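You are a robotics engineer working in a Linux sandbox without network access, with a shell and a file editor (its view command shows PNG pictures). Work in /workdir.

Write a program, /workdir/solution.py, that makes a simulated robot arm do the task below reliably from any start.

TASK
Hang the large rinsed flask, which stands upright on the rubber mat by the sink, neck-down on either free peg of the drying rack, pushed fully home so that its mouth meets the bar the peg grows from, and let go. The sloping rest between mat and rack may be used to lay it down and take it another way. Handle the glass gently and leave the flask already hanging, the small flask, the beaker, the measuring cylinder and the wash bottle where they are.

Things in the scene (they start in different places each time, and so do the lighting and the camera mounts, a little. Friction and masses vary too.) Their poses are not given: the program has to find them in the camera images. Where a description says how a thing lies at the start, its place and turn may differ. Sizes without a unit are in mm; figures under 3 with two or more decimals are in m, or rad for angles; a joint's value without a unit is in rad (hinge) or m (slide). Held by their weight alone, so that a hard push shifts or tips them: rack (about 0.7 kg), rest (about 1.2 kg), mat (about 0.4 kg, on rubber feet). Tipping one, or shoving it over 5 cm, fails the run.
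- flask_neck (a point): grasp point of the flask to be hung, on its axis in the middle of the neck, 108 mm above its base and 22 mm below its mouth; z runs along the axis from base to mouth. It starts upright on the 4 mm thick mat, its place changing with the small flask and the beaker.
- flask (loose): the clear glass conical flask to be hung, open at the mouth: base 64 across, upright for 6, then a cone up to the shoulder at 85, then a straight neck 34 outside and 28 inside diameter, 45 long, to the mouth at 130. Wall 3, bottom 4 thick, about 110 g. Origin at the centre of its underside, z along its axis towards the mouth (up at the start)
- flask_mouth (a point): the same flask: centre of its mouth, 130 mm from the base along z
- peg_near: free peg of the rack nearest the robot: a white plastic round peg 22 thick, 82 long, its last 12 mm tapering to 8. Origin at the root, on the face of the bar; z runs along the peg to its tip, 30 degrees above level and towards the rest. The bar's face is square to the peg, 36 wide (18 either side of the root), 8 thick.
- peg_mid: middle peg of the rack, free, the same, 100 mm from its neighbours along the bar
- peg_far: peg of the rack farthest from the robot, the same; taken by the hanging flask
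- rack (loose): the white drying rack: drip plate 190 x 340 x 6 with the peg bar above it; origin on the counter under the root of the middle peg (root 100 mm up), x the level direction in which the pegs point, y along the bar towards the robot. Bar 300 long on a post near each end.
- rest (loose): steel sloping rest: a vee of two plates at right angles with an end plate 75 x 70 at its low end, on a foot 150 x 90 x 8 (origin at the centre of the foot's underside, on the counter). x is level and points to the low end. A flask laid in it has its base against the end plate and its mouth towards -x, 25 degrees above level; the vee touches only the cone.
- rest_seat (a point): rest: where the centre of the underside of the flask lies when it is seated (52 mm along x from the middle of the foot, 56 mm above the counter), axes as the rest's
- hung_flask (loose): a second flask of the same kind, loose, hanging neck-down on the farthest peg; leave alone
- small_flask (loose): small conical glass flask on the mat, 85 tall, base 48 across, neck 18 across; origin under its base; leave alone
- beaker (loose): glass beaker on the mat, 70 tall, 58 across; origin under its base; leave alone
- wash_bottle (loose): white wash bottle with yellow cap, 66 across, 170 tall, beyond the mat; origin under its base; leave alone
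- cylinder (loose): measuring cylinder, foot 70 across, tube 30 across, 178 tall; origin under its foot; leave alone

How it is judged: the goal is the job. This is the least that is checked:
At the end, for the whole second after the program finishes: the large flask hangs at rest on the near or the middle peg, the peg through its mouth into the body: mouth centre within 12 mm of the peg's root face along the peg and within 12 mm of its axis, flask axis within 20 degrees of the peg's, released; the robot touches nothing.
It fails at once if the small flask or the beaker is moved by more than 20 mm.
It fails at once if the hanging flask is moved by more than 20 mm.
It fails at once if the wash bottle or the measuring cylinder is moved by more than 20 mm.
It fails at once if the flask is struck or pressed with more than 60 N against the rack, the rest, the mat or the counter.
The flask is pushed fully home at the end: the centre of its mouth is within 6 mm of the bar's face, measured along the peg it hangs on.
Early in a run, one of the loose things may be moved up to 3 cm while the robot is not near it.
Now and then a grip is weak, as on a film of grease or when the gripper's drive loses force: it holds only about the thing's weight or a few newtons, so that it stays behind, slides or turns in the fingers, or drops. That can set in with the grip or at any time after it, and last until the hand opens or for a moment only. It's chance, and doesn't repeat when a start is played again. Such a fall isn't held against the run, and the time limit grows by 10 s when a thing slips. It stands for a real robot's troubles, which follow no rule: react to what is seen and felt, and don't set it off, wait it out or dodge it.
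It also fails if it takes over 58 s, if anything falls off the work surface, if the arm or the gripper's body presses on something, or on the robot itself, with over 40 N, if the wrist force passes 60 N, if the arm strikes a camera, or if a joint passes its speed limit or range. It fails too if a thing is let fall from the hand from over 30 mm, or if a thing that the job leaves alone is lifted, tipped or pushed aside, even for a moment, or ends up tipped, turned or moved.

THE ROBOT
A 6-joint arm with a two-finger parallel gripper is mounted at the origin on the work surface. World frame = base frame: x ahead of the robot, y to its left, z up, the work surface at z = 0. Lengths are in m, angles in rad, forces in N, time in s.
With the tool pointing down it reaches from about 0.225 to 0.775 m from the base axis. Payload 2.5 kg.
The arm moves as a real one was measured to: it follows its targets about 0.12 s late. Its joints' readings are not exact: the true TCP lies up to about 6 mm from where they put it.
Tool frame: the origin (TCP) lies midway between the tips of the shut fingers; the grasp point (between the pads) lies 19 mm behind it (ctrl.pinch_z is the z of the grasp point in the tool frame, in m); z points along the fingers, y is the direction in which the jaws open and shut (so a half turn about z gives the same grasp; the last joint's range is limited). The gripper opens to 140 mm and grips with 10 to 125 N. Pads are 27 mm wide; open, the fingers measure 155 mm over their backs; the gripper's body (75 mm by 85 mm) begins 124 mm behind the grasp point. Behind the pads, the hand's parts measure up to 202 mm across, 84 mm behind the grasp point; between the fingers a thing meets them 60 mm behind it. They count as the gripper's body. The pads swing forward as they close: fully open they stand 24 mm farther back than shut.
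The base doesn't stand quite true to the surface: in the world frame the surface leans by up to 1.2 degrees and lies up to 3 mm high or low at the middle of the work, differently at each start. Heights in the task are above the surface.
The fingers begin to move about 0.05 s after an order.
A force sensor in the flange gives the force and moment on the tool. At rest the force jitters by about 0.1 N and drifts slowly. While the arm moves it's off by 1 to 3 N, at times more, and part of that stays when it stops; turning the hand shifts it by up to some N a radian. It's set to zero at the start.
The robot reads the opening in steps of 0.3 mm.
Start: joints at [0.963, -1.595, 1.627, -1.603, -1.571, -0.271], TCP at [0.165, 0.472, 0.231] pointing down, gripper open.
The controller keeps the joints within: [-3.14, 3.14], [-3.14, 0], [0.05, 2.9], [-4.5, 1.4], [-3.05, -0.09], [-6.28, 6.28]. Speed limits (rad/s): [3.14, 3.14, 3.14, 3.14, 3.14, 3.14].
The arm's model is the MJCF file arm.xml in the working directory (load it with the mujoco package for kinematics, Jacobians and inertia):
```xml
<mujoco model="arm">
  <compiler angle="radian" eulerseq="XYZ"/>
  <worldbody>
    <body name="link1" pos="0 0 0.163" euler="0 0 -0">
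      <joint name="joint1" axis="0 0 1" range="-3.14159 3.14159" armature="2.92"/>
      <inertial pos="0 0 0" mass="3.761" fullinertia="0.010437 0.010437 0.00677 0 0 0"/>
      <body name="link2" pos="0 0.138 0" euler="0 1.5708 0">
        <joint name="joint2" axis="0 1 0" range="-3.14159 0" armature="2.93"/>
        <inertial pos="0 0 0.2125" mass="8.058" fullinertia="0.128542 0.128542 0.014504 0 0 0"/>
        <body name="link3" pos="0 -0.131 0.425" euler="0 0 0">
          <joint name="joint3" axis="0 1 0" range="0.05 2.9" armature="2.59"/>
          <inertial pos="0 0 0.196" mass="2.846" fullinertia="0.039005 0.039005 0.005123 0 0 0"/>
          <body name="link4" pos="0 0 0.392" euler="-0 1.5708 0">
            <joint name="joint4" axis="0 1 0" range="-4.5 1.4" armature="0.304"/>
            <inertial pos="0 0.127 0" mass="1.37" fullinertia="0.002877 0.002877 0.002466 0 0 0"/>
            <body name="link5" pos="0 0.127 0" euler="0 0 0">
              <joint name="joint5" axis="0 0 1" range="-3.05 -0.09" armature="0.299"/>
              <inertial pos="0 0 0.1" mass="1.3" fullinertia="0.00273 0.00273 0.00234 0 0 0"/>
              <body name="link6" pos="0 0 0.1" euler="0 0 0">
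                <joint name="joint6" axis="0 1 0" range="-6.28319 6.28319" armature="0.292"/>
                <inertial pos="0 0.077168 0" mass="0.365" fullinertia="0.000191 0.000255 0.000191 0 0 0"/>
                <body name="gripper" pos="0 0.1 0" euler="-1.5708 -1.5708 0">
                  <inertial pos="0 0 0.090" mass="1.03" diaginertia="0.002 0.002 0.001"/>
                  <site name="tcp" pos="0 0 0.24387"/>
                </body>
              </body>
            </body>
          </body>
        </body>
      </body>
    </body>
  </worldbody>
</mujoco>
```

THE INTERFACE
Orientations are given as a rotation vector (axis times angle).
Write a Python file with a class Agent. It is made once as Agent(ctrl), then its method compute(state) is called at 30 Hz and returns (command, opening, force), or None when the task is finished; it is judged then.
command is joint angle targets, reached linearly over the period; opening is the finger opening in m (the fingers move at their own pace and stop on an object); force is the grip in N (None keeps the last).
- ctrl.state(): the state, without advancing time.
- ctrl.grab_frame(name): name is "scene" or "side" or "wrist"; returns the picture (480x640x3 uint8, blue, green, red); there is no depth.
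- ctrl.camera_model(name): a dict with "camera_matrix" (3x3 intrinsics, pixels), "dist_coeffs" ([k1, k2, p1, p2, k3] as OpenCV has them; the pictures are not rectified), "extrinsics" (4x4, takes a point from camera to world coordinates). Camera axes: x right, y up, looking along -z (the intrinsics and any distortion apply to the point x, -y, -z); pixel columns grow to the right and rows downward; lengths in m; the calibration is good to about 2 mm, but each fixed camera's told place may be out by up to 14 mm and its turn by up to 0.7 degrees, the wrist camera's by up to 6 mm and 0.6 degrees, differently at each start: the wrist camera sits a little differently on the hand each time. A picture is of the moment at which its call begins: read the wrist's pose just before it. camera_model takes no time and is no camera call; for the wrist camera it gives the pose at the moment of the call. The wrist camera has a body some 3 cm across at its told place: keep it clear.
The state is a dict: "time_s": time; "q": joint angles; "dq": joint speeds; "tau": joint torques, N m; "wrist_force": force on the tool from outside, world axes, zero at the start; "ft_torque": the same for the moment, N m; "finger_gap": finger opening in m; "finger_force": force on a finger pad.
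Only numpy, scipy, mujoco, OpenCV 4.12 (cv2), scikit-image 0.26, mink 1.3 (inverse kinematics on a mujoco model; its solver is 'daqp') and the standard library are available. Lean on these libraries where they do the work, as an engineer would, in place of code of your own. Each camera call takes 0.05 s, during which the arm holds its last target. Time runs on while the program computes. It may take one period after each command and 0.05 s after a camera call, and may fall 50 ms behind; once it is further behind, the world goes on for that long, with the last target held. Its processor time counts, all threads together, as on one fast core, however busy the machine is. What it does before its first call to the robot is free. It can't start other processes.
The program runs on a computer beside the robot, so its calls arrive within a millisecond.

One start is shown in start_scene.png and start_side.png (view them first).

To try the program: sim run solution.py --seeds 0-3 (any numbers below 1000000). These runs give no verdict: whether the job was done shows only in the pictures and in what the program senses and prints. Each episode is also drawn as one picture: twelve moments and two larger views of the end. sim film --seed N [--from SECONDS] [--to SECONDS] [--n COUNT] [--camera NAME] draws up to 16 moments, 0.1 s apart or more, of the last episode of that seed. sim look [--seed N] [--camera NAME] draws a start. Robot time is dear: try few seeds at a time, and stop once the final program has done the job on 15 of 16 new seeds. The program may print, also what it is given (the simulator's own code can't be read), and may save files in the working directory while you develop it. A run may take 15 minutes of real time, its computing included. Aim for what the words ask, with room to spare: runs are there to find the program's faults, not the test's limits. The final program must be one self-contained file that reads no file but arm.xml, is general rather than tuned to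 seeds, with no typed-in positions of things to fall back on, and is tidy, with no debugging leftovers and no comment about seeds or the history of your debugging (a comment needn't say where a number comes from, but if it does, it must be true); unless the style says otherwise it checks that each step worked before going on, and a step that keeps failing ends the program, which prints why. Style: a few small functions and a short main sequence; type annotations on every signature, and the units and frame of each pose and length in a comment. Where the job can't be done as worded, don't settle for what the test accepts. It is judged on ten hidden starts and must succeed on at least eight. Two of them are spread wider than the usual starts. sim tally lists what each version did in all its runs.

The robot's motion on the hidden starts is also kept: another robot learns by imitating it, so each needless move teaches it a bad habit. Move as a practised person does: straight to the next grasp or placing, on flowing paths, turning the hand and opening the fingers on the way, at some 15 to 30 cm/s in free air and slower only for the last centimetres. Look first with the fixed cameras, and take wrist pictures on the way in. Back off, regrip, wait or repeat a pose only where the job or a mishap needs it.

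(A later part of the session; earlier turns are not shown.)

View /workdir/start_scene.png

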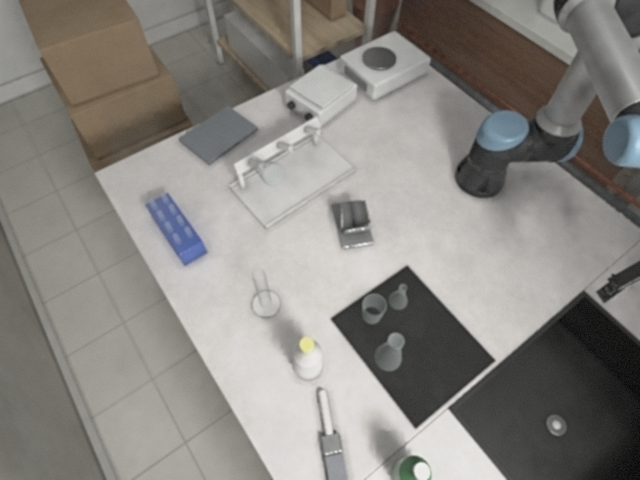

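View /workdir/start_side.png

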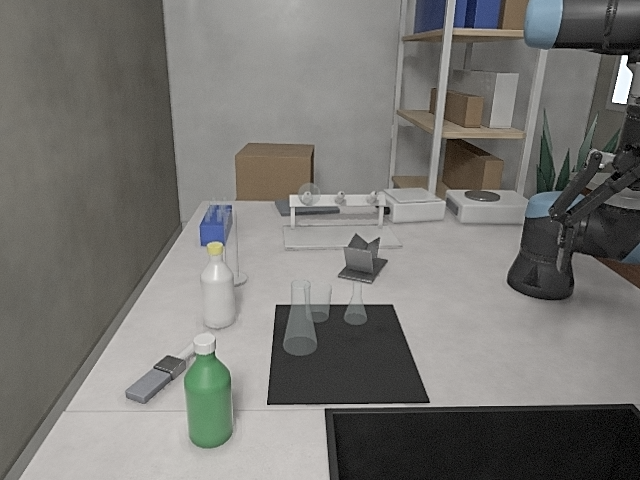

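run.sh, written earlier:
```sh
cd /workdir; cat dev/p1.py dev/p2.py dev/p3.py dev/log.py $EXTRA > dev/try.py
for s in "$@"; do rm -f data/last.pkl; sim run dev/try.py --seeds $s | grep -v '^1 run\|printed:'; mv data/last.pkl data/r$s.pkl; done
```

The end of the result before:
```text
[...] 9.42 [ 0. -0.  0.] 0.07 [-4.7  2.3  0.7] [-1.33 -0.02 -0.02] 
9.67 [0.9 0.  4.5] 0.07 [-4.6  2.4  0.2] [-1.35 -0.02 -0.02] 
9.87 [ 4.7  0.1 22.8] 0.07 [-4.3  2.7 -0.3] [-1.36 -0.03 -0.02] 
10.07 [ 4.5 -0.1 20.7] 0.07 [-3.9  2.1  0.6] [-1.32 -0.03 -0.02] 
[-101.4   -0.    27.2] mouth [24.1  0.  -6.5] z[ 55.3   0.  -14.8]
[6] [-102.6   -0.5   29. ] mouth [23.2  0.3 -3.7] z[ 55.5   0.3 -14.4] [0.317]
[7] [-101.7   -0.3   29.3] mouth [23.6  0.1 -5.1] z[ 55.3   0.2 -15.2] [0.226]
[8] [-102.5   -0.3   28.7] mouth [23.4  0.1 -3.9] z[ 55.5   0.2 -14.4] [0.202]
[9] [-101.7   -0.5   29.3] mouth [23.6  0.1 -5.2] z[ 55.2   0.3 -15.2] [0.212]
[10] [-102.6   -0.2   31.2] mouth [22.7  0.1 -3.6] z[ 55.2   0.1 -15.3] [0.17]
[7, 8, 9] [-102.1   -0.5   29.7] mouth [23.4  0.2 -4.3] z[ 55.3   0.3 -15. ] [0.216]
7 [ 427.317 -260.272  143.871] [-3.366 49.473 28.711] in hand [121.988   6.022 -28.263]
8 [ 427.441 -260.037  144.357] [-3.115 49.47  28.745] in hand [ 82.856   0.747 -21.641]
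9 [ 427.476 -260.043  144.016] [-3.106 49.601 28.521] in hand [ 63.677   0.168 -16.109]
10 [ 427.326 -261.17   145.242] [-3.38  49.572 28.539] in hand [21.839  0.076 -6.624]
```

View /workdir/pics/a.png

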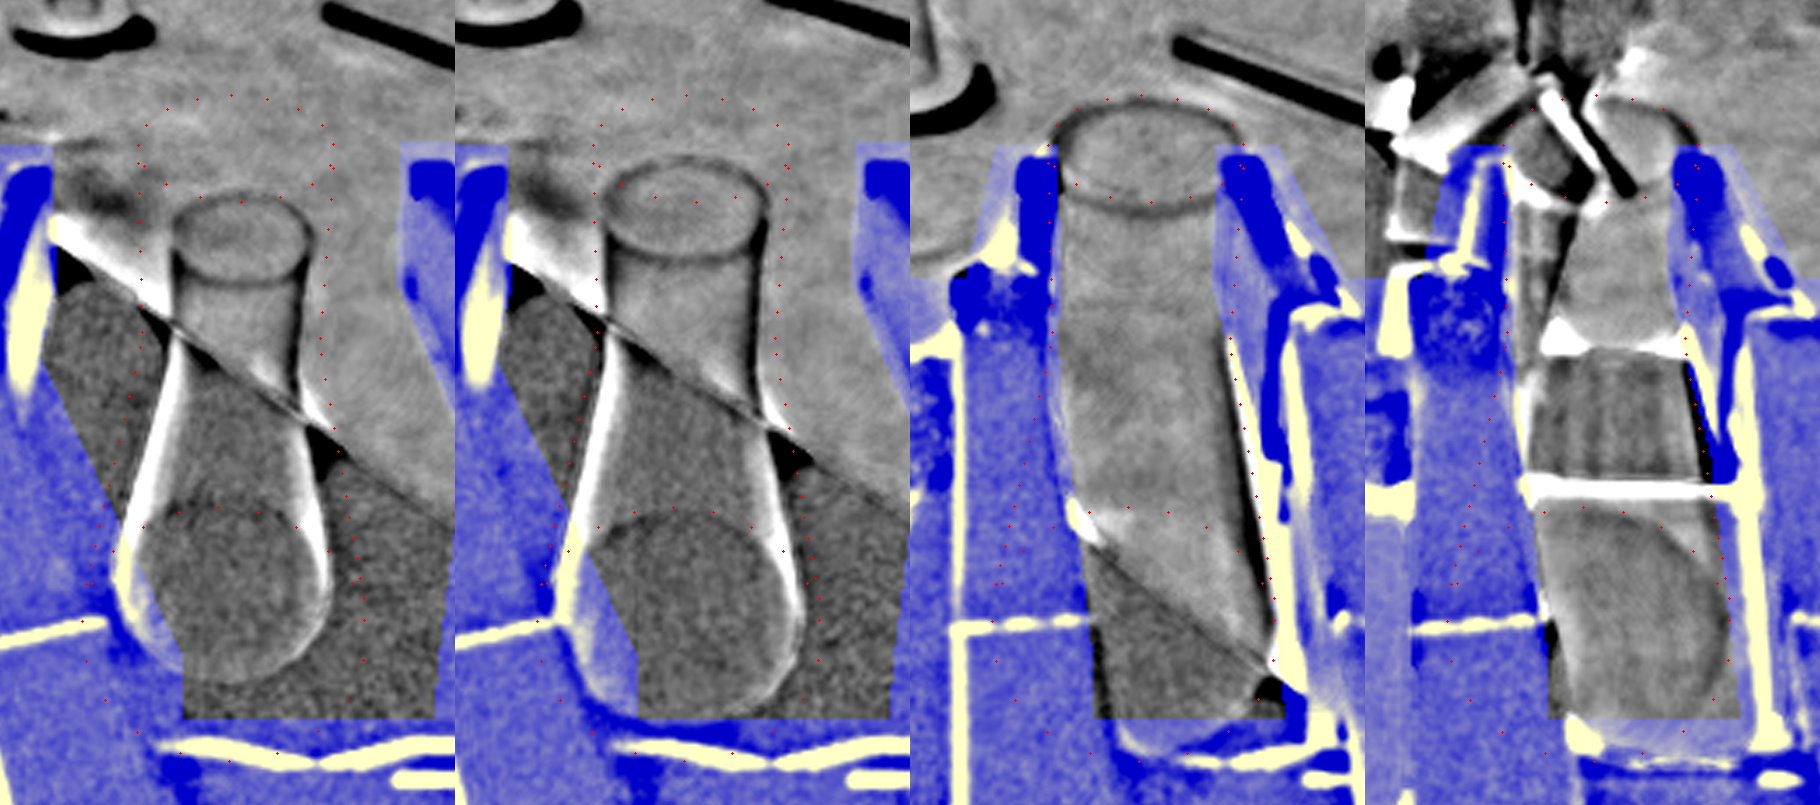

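```bash
cd /workdir; python - <<'E'
s=open('dev/p2.py').read()
s=s.replace("palm = product((-0.030, 0.013)","palm = product((-0.030, 0.010)").replace("(0.010, 0.070), (-0.125,)","(0.012 + inner / 8, 0.070), (-0.125,)")
open('dev/p2.py','w').write(s)
s=open('dev/p3.py').read()
a=s.index('def push_home');b=s.index('def hang_flask')
s=s[:a]+'''def push_home(robot: Robot, held: Pose, rack: Pose) -> Steps:
    gap, give, readings, free = ENTRY, np.zeros(3), [], []
    for _ in range(round(7 / DT)):
        readings.append(held[:3, :3].T @ contact_force(robot))
        force = np.mean(readings[-2:], 0) - np.median(readings[2:14] or readings, 0)
        push, side = -force[2], force * (1, 2, 0)
        DBG(gap, force)
        if PROBE and gap < 0.05:
            give = yield from PROBE.pop()(robot, held, rack, gap, give)
            continue
        if push > 1.2 or norm(side) > 1.5:
            gap, robot.speed = max(gap, -(inv(on_peg(rack, 0)) @ robot.hand() @ held)[2, 3]), 0.0
            if gap < 0.006 and push > norm(force[:2]):
                yield from robot.step(on_peg(rack, gap) @ pose(give) @ inv(held))
                print('home', gap * 1000, give * 1000)
                return
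            give += 0.0003 * unit(side)
        else:
            robot.speed = min(robot.speed + 0.2 * DT, 0.025 if gap > PEG_LENGTH - 0.018 else 0.06, 0.007 + 2.5 * max(gap - 0.002, 0))
            gap -= robot.speed * DT
        if norm(give) > 0.009 or gap < -0.008:
            break
        yield from robot.step(on_peg(rack, gap) @ pose(give) @ inv(held))
    raise Failure("stuck")


'''+s[b:]
s=s.replace("(0.012, 0.003)","(0.002, 0.003)")
open('dev/p3.py','w').write(s)
E
cat > dev/probe.py <<'E'
def probe(robot,held,rack,gap,give):
    yield from robot.wait(.4); robot.look(); out=[]; give=give.copy(); print('give',give*1000)
    for ax in (X,Y):
        ends=[]
        for sg in (1,-1):
            F=[]
            for i in range(8): yield from robot.wait(DT); F.append(held[:3,:3].T@contact_force(robot))
            f0=np.mean(F[4:],0); d=0
            while d<.007 and -sg*(held[:3,:3].T@contact_force(robot)-f0)@ax<(1.3 if ax is X else .5):
                d+=.003*DT; yield from robot.step(on_peg(rack,gap)@pose(give+sg*d*ax)@inv(held))
            ends.append((inv(on_peg(rack,gap))@robot.hand()@held)[:3,3]@ax)
            for k in np.linspace(d,0,6)[1:]: yield from robot.step(on_peg(rack,gap)@pose(give+sg*k*ax)@inv(held))
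        give+=ax*(np.mean(ends)-give@ax); print('PROBE',np.array(ends)*1000); yield from robot.step(on_peg(rack,gap)@pose(give)@inv(held))
    yield from robot.wait(.3); robot.look(); LOG['probe']=(give.copy(),held,rack)
    return give
PROBE=[probe]
E
EXTRA=dev/probe.py bash dev/run.sh 1 6 8 9
```

```text
seed 1: ran (22.4 s, 0.15 s of it while the program computed)
  peaks (forces smoothed over 0.04 s; joint_speed as a share of its limit): {'wrist_N': 3.8, 'joint_speed': 0.54}
    0.00 #0 pads_ 0.94 [-2.4 -4.3 -3. ] x[57.3 -0.1  0. ] z[-0.   0.  57.3]
    survey 0.56 [485. 170.   4.] x[57.3  0.   0. ] z[ 0.   0.  57.3]
    survey 0.37 [ 548. -312.    0.] x[-4.3 57.1  0. ] z[ 0.   0.  57.3]
    2.37 #3 flask 0.74 [471.1 166.4  12.1] x[57.3 -0.  -0.5] z[ 0.5  0.3 57.3]
    2.68 #4 flask 0.77 [471.2 166.1  11.6] x[57.3 -0.  -0.7] z[ 0.7  0.3 57.3]
    3.07 #5 flask 0.75 [471.8 165.6  10.3] x[57.3 -0.  -0.8] z[ 0.8  0.1 57.3]
    5.28 #6 rack_ 0.71 [ 533.3 -322.5    3.1] x[-5.1 57.1  0. ] z[ 0.1 -0.  57.3]
    6.93 #7 pegs_ 0.50 [ 532.  -324.6    3.6] x[-4.1 57.2  0.1] z[ 0.1 -0.1 57.3]
    6.93 #7 flask 0.25 [-101.7   -0.6   28.9] x[15.1  0.  55.3] z[ 55.3   0.4 -15.1]
    7.18 #8 pegs_ 0.86 [ 532.  -324.6    3.7] x[-3.7 57.2  0.1] z[-0.1 -0.1 57.3]
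    7.18 #8 flask 0.22 [-101.7   -0.6   28.9] x[15.   0.  55.3] z[ 55.3   0.4 -15. ]
    7.70 #9 pegs_ 0.80 [ 532.1 -324.9    3.9] x[-3.5 57.2  0. ] z[-0.2 -0.  57.3]
    7.70 #9 flask 0.22 [-101.7   -0.6   28.8] x[15.   0.  55.3] z[ 55.3   0.4 -15. ]
    give [-2.6 -0.5  0. ]
    PROBE [-1.6 -7.2]
    PROBE [ 2.5 -2.9]
    home -2.5823743197672804 [-4.4 -0.2  0. ]
seed 1 drawn, picture: /workdir/pics/film_15_1.png
seed 6: ran (22.61 s, 0.49 s of it while the program computed)
  peaks (forces smoothed over 0.04 s; joint_speed as a share of its limit): {'wrist_N': 4.12, 'joint_speed': 0.57}
    0.00 #0 pads_ 0.93 [-0.6  1.7 -6.3] x[57.3 -0.1 -0. ] z[ 0.  -0.  57.3]
    survey 0.66 [505. 295.   4.] x[57.3  0.   0. ] z[ 0.   0.  57.3]
    survey 0.36 [ 488. -396.    0.] x[ 4.3 57.1  0. ] z[ 0.   0.  57.3]
    2.38 #3 flask 0.79 [500.8 294.5  13.3] x[57.3 -0.  -0.1] z[ 0.1  0.3 57.3]
    2.69 #4 flask 0.73 [500.9 294.4  13.2] x[57.3 -0.  -0.2] z[ 0.2  0.3 57.3]
    3.17 #5 flask 0.71 [501.6 294.   12.3] x[57.3 -0.  -0.3] z[ 0.3  0.3 57.3]
    5.19 #6 rack_ 0.36 [ 539.8 -422.6    0.8] x[11.  56.2 -0. ] z[-0.   0.  57.3]
    7.14 #7 pegs_ 0.37 [ 560.5 -420.4    2.3] x[10.8 56.3 -0. ] z[ 0.   0.  57.3]
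    7.14 #7 flask 0.29 [-102.2   -0.1   29.8] x[14.  -0.  55.6] z[ 55.6   0.6 -14. ]
    7.46 #8 pegs_ 0.60 [ 563.8 -421.     1.3] x[10.  56.4  0.1] z[-0.5  0.  57.3]
    7.46 #8 flask 0.23 [-102.4    0.    30.4] x[14.3 -0.  55.5] z[ 55.5   0.6 -14.3]
    8.04 #9 pegs_ 0.68 [ 565.9 -417.7    3.1] x[ 9.1 56.6  0.4] z[-1.2 -0.2 57.3]
    8.04 #9 flask 0.27 [-101.1   -0.3   29.5] x[14.6 -0.  55.4] z[ 55.4   0.4 -14.6]
    give [-4.3 -1.2  0. ]
    PROBE [-3.7 -9.1]
    PROBE [ 1.9 -3.4]
    home 0.005297100037868208 [-6.4 -0.8  0. ]
seed 6 drawn, picture: /workdir/pics/film_16_6.png
seed 8: ran (22.14 s, 0.26 s of it while the program computed)
  peaks (forces smoothed over 0.04 s; joint_speed as a share of its limit): {'wrist_N': 4.4, 'joint_speed': 0.57}
    0.00 #0 pads_ 0.89 [-1.9 -1.5 -3.5] x[57.3  0.1 -0. ] z[ 0.  -0.1 57.3]
    survey 0.64 [455. 270.   4.] x[57.3  0.   0. ] z[ 0.   0.  57.3]
    survey 0.39 [ 572. -312.    0.] x[-8.6 56.7  0. ] z[ 0.   0.  57.3]
    2.18 #3 flask 0.91 [434.3 275.2  13.4] x[57.3 -0.  -0.2] z[ 0.2  0.1 57.3]
    2.57 #4 flask 0.84 [434.6 275.   12.6] x[57.3  0.   0.2] z[-0.2  0.6 57.3]
    2.95 #5 flask 0.81 [435.4 274.5  10.9] x[57.3  0.   0.3] z[-0.3  0.8 57.3]
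    5.03 #6 rack_ 0.66 [ 551.4 -300.5    3.4] x[-7.5 56.8  0.1] z[ 0.1 -0.  57.3]
    6.85 #7 pegs_ 0.23 [ 553.7 -308.     2.1] x[-6.5 56.9  0.1] z[ 0.2 -0.  57.3]
    6.85 #7 flask 0.31 [-104.6   -0.3   30.6] x[13.2 -0.  55.8] z[ 55.8   0.6 -13.2]
    7.19 #8 pegs_ 0.62 [ 554.2 -306.6    0.7] x[-6.5 56.9  0.4] z[ 0.1 -0.4 57.3]
    7.19 #8 flask 0.28 [-104.5   -0.4   30.9] x[13.5 -0.  55.7] z[ 55.7   0.7 -13.5]
    7.71 #9 pegs_ 0.74 [ 554.7 -306.     1.3] x[-7.  56.9  0.6] z[ 0.1 -0.6 57.3]
    7.71 #9 flask 0.23 [-102.8   -0.9   29.2] x[14.3 -0.  55.5] z[ 55.5   0.4 -14.3]
    give [-2.7 -0.3  0. ]
    PROBE [-1.8 -7. ]
    PROBE [ 2.5 -3. ]
    home -0.9704059359083861 [-4.4 -0.3  0. ]
seed 8 drawn, picture: /workdir/pics/film_17_8.png
seed 9: ran (21.99 s, 0.28 s of it while the program computed)
  peaks (forces smoothed over 0.04 s; joint_speed as a share of its limit): {'wrist_N': 3.2, 'joint_speed': 0.72}
    0.00 #0 pads_ 0.94 [ 0.3  2.5 -3.3] x[57.3  0.1 -0. ] z[ 0.   0.  57.3]
    survey 0.49 [440. 255.   4.] x[57.3  0.   0. ] z[ 0.   0.  57.3]
    survey 0.35 [ 404. -348.    0.] x[-4.3 57.1  0. ] z[ 0.   0.  57.3]
    2.14 #3 flask 0.89 [444.3 248.3   9.9] x[57.3 -0.  -0.2] z[ 0.2  0.7 57.3]
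    2.52 #4 flask 0.74 [444.1 248.2   9.7] x[57.3  0.  -0. ] z[ 0.   1.  57.3]
    2.91 #5 flask 0.64 [444.3 248.    8.3] x[57.3 -0.  -0.3] z[ 0.3  1.  57.3]
    4.96 #6 rack_ 0.37 [ 415.6 -389.5    1.8] x[-6.3 57.  -0.2] z[-0.1  0.2 57.3]
    6.84 #7 pegs_ 0.47 [ 402.8 -369.8    4.9] x[-6.3 57.  -0.3] z[ 0.   0.3 57.3]
    6.84 #7 flask 0.31 [-102.5   -0.7   27.9] x[14.1 -0.  55.5] z[ 55.5   0.3 -14.1]
    7.16 #8 pegs_ 0.69 [ 401.9 -369.4    5.8] x[-5.7 57.  -0.4] z[ 0.2  0.4 57.3]
    7.16 #8 flask 0.31 [-102.3   -0.8   27.8] x[14.2 -0.  55.5] z[ 55.5   0.3 -14.2]
    7.72 #9 pegs_ 0.63 [ 400.7 -368.     6.1] x[-5.  57.1 -0.3] z[ 0.6  0.3 57.3]
    7.72 #9 flask 0.30 [-102.    -0.9   27.6] x[14.4 -0.  55.4] z[ 55.4   0.3 -14.4]
    give [-1.2 -0.2  0. ]
    PROBE [-0.2 -5.8]
    PROBE [ 2.4 -2.8]
    home -1.9791656794795194 [-3.  -0.2  0. ]
seed 9 drawn, picture: /workdir/pics/film_18_9.png
```

```bash
cd /workdir; cat > dev/t5.py <<'E'
from v2 import *
I=[];J=[]
for s in (6,9):
    L=load(s)
    for k in (4,5,9):
        n,vs,g,r,sc=L['fits'][k];I.append(draw(VV(L,*vs[-1]),[(globals()[n],r)],1,(640,480),(320,240)))
for s in (6,8,9): I.append(VV(load(s),-2).im)
sheet(I,3,'pics/a.png')
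for s in (1,6,8,9):
    L=load(s);n,vs,g,r,sc=L['fits'][3];v=VV(L,*vs[-1]);v.im=np.uint8(255*(v.im/255)**.7);J.append(draw(v,[(flask_outline,r)],5,(90,180)))
for s in (1,6,8,9):
    L=load(s);r,v=masked(L,6);J.append(draw(r.from_hand(enh(v)),[(flask_outline,L['fits'][-1][3])],4.5,(100,200),None))
sheet(J,4,'pics/b.png')
E
python dev/t5.py
```

View /workdir/pics/a.png

View /workdir/pics/b.png

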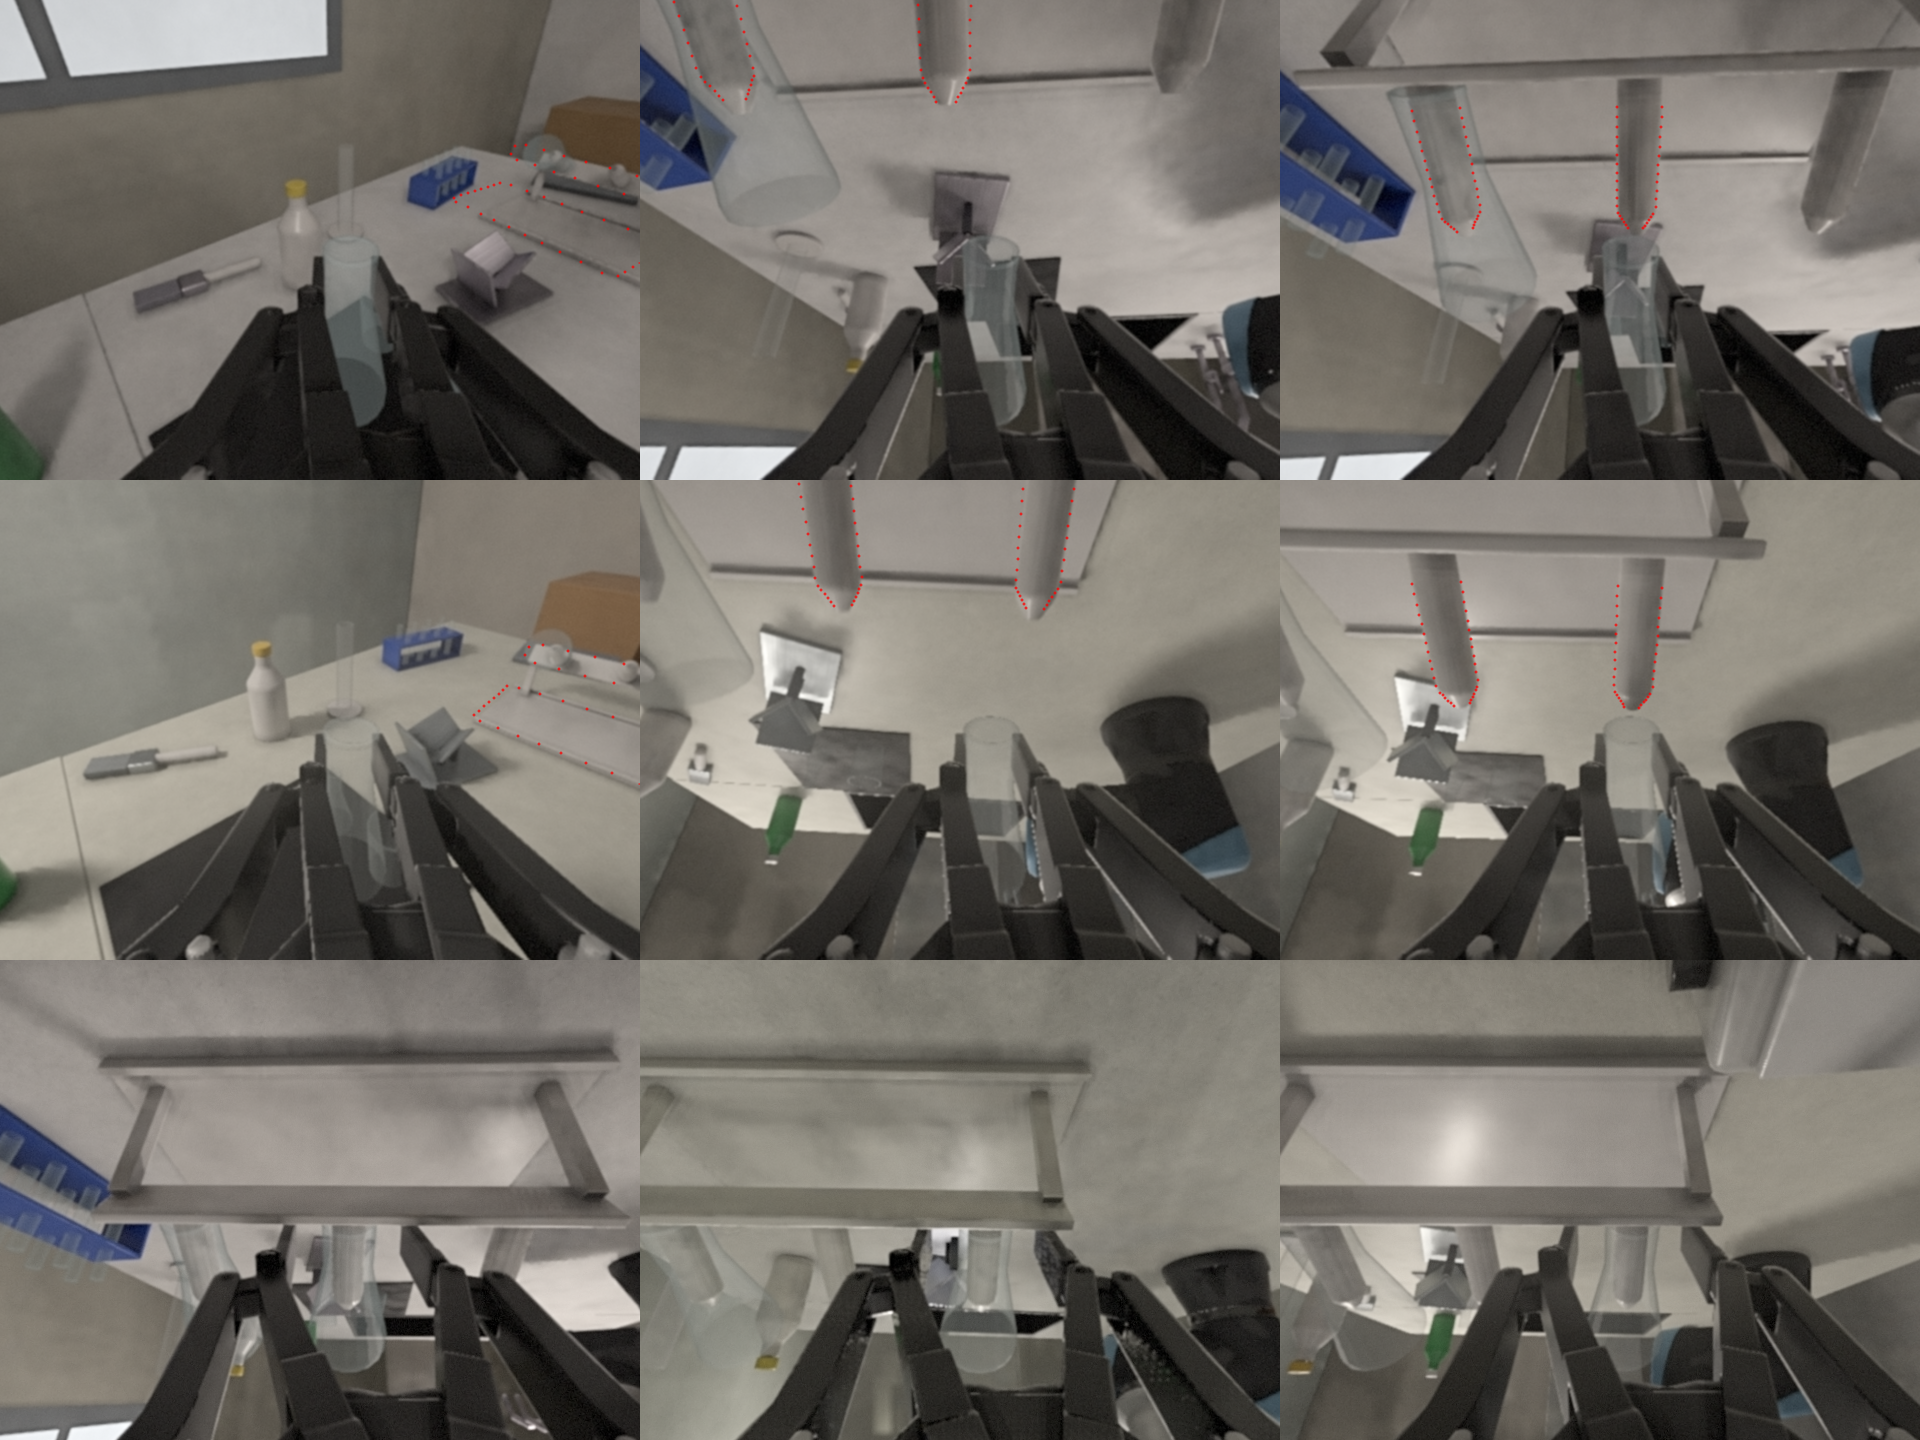

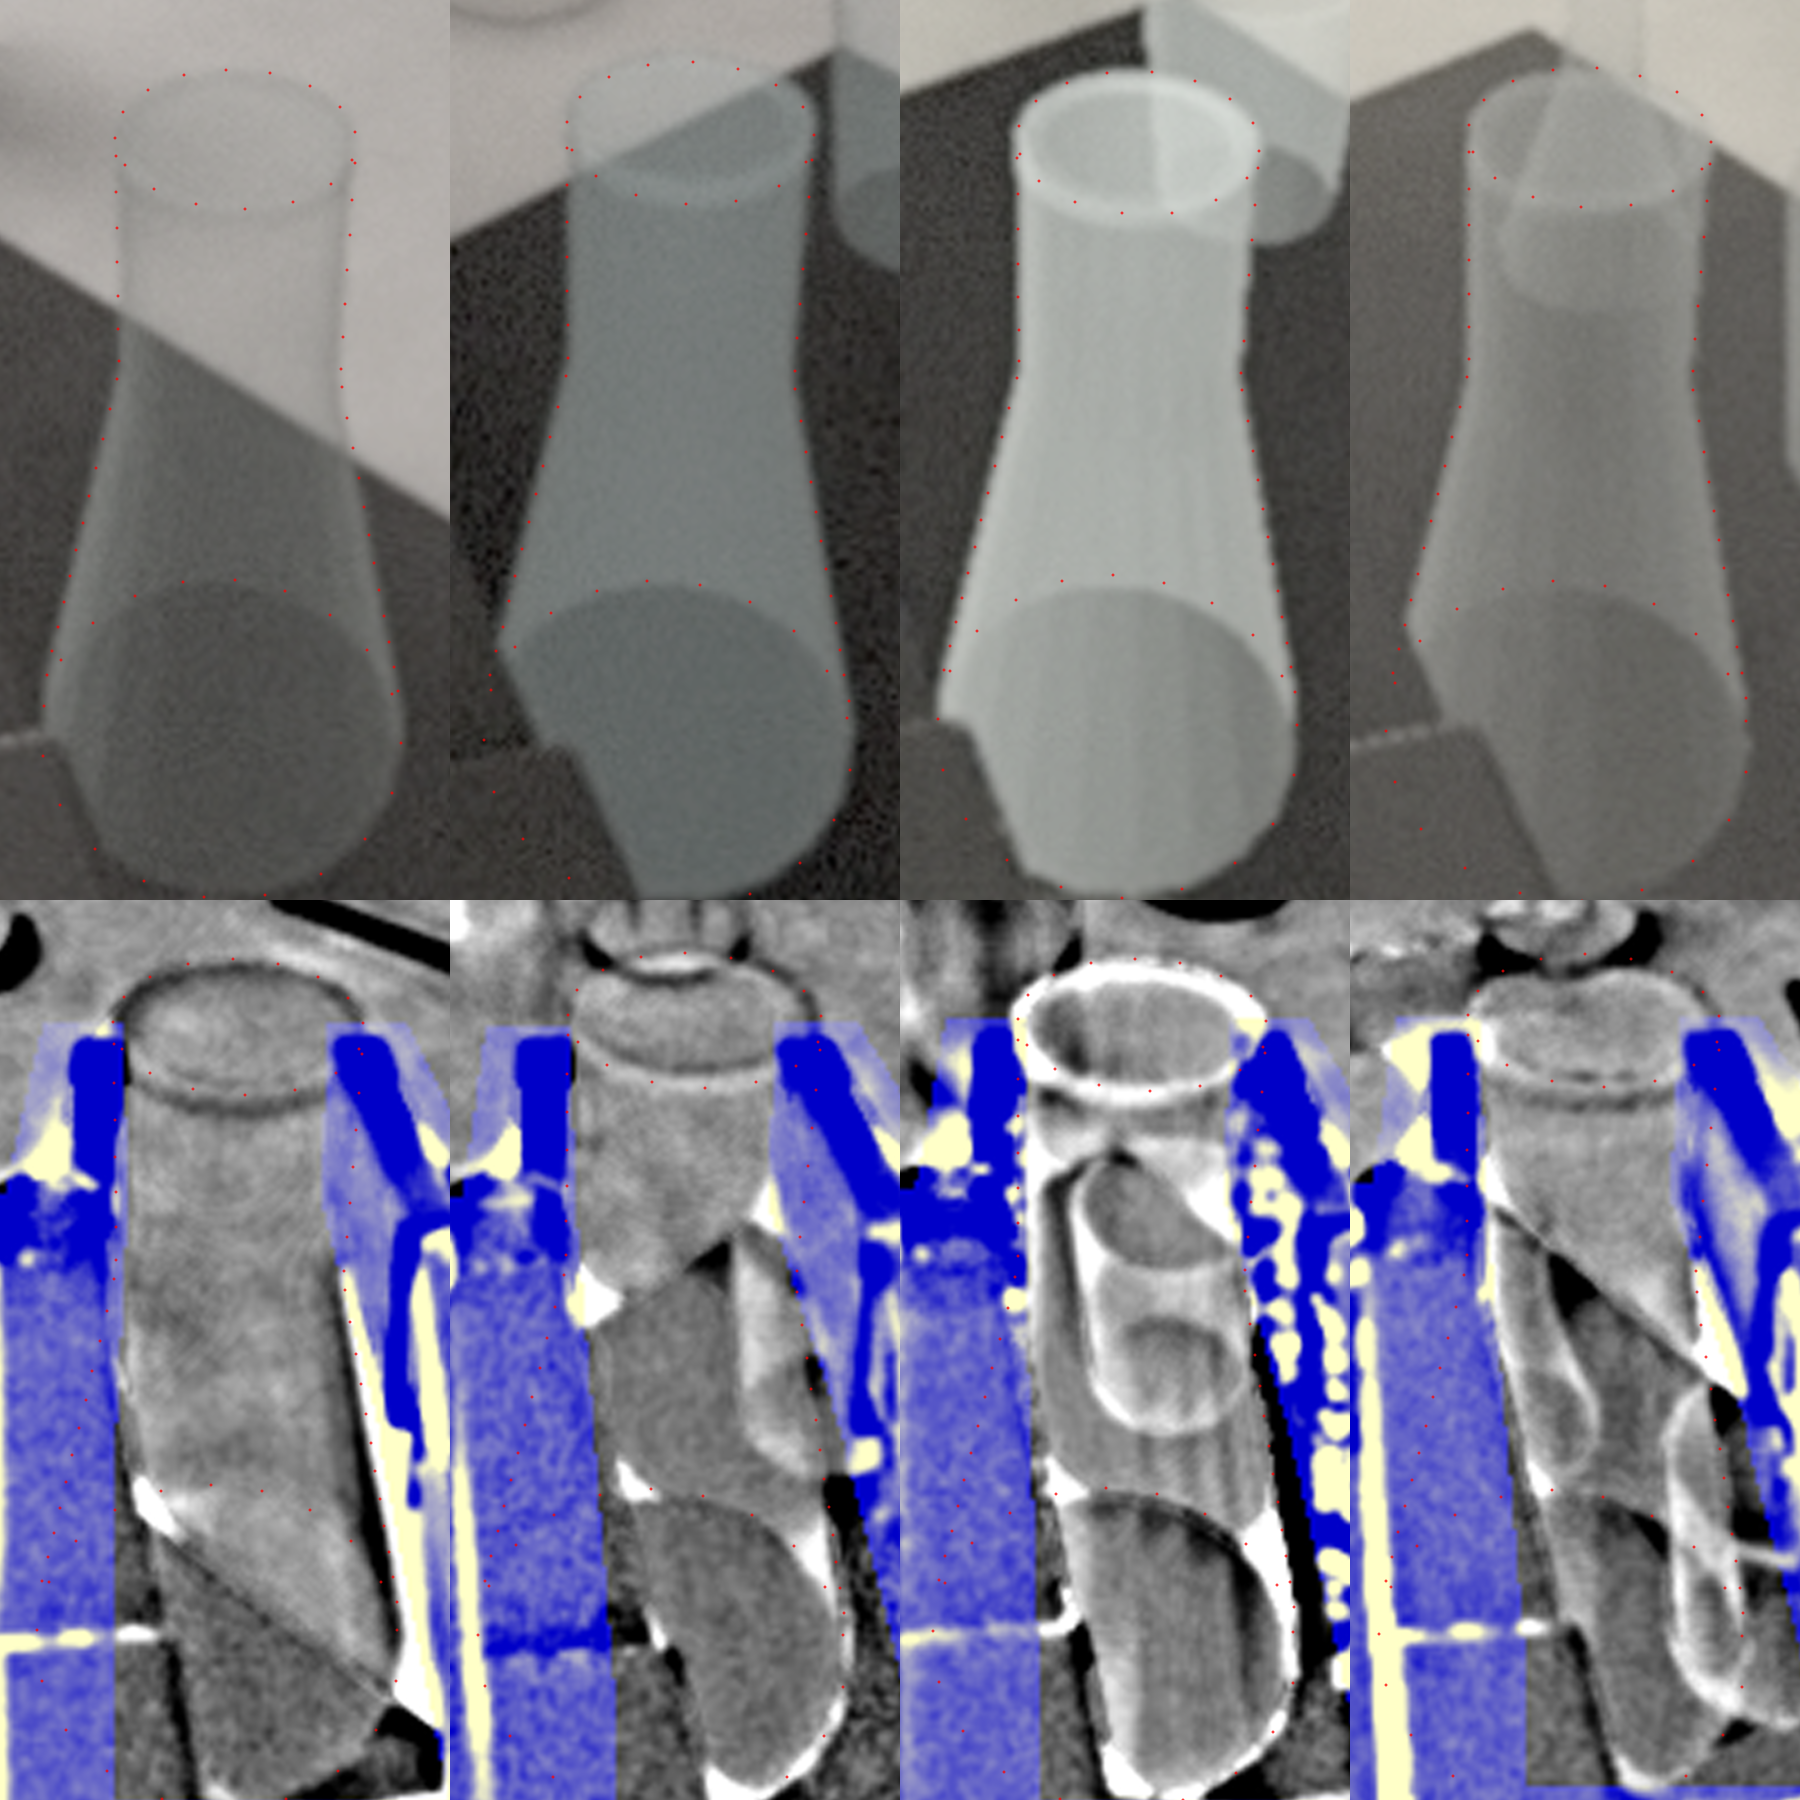

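```bash
cd /workdir; cat > dev/t6.py <<'E'
from v2 import *
def body(e): return join(flanks(e,((.006,.032),(.085,.017),(.124,.017)),(24,14)),ring(0,.032,40))
def ps(T): return f"{(T[:3,3]*1000).round(1)} mouth {(apply(T,.13*Z)*1000).round(1)} z{(T[:3,2]*57.3).round(1)}"
J=[]
for s in (1,6,8,9):
    L=load(s);R={i:masked(L,i) for i in (3,4,5)};f=L['fits'][3][3];print(s,'old',ps(f))
    for ids in ([3],[4],[3,4,5],[5]):
        vs=[R[i][1] for i in ids];g=fit(vs,body,f,[.02]*3+[.01]*3);print(ids,ps(g),match(vs,body,g[None]))
    v=R[5][1];o,w,_=edge_offsets(v,body,g,1.);print('   res',[round(float(np.average(o[a:b],weights=w[a:b]+1e-9)),2) for a,b in ((0,24),(24,48),(48,62),(62,76),(76,116))])
    e=apply(inv(g),v.camera[:3,3]);near=unit(e*(1,1,0))
    for name,d in (('far',-near),('near',near)):
        zs=np.arange(.120,.138,.00025);P=(d*.017+zs[:,None]*Z)[None];_,u,w,nu,nv=project(v,lambda e:(P,np.broadcast_to(np.cross(Z,d),P.shape)),g[None]);gr=sample(v.gradient,u,w)[0,:,1];a=abs(gr)
        print('  ',name,[(round(float(zs[i])*1000,1),round(float(gr[i]),1)) for i in range(1,len(a)-1) if a[i]>a[i-1] and a[i]>=a[i+1] and a[i]>1])
E
python dev/t6.py
```

```text
1 old [471.8 165.6  10.3] mouth [473.6 165.8 140.3] z[ 0.8  0.1 57.3]
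[3] [471.9 165.4  11.5] mouth [474.3 165.1 141.4] z[ 1.  -0.1 57.3] [0.82]
[4] [472.6 164.3  10. ] mouth [475.  164.  139.9] z[ 1.1 -0.1 57.3] [0.838]
[3, 4, 5] [472.6 164.5  10. ] mouth [475.4 163.8 140. ] z[ 1.2 -0.3 57.3] [0.82]
[5] [472.9 164.4   9.4] mouth [475.  164.2 139.4] z[ 0.9 -0.1 57.3] [0.805]
   res [-0.05, 0.01, -0.06, 0.12, -0.17]
   far [(123.0, -1.2), (126.5, 1.5), (129.5, -4.7)]
   near [(125.8, 1.4), (128.8, -2.2)]
6 old [501.6 294.   12.3] mouth [502.2 294.6 142.3] z[ 0.3  0.3 57.3]
[3] [501.  294.2  14.6] mouth [502.8 294.  144.6] z[ 0.8 -0.1 57.3] [0.89]
[4] [502.  293.5  13.3] mouth [503.7 293.1 143.3] z[ 0.8 -0.2 57.3] [0.811]
[3, 4, 5] [502.1 293.5  13.1] mouth [504.7 292.3 143.1] z[ 1.2 -0.5 57.3] [0.824]
[5] [502.6 293.1  12.6] mouth [504.3 292.8 142.6] z[ 0.7 -0.1 57.3] [0.776]
   res [-0.15, 0.04, -0.05, 0.12, -0.34]
   far [(129.0, 1.8)]
   near [(127.0, -4.2), (131.0, 3.5), (137.2, 1.1)]
8 old [435.4 274.5  10.9] mouth [434.8 276.3 140.9] z[-0.3  0.8 57.3]
[3] [434.9 274.5  14. ] mouth [435.  275.4 144. ] z[ 0.   0.4 57.3] [0.947]
[4] [435.8 274.1  11.4] mouth [436.2 274.7 141.4] z[ 0.2  0.3 57.3] [0.889]
[3, 4, 5] [436.2 273.8  10.7] mouth [437.8 273.7 140.7] z[ 0.7 -0.1 57.3] [0.893]
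[5] [436.7 273.7   9.6] mouth [437.6 274.2 139.6] z[ 0.4  0.2 57.3] [0.848]
   res [-0.13, 0.15, -0.21, 0.24, -0.56]
   far [(125.0, -8.6), (129.5, 39.9), (133.2, -8.7)]
   near [(126.5, -6.1), (130.8, 4.2)]
9 old [444.3 248.    8.3] mouth [444.9 250.3 138.3] z[ 0.3  1.  57.3]
[3] [445.5 247.2   9.6] mouth [446.4 248.8 139.6] z[ 0.4  0.7 57.3] [0.904]
[4] [445.2 247.    8.5] mouth [446.2 248.8 138.5] z[ 0.4  0.8 57.3] [0.744]
[3, 4, 5] [445.6 246.9   8.1] mouth [447.1 248.4 138.1] z[ 0.7  0.7 57.3] [0.779]
[5] [444.8 247.6   7.7] mouth [445.6 250.  137.7] z[ 0.4  1.1 57.3] [0.697]
   res [0.1, 0.08, -0.22, 0.09, -0.26]
   far [(126.2, -2.5), (128.8, 3.4), (131.5, -12.0)]
   near [(129.5, -6.1), (133.0, 1.3)]
```

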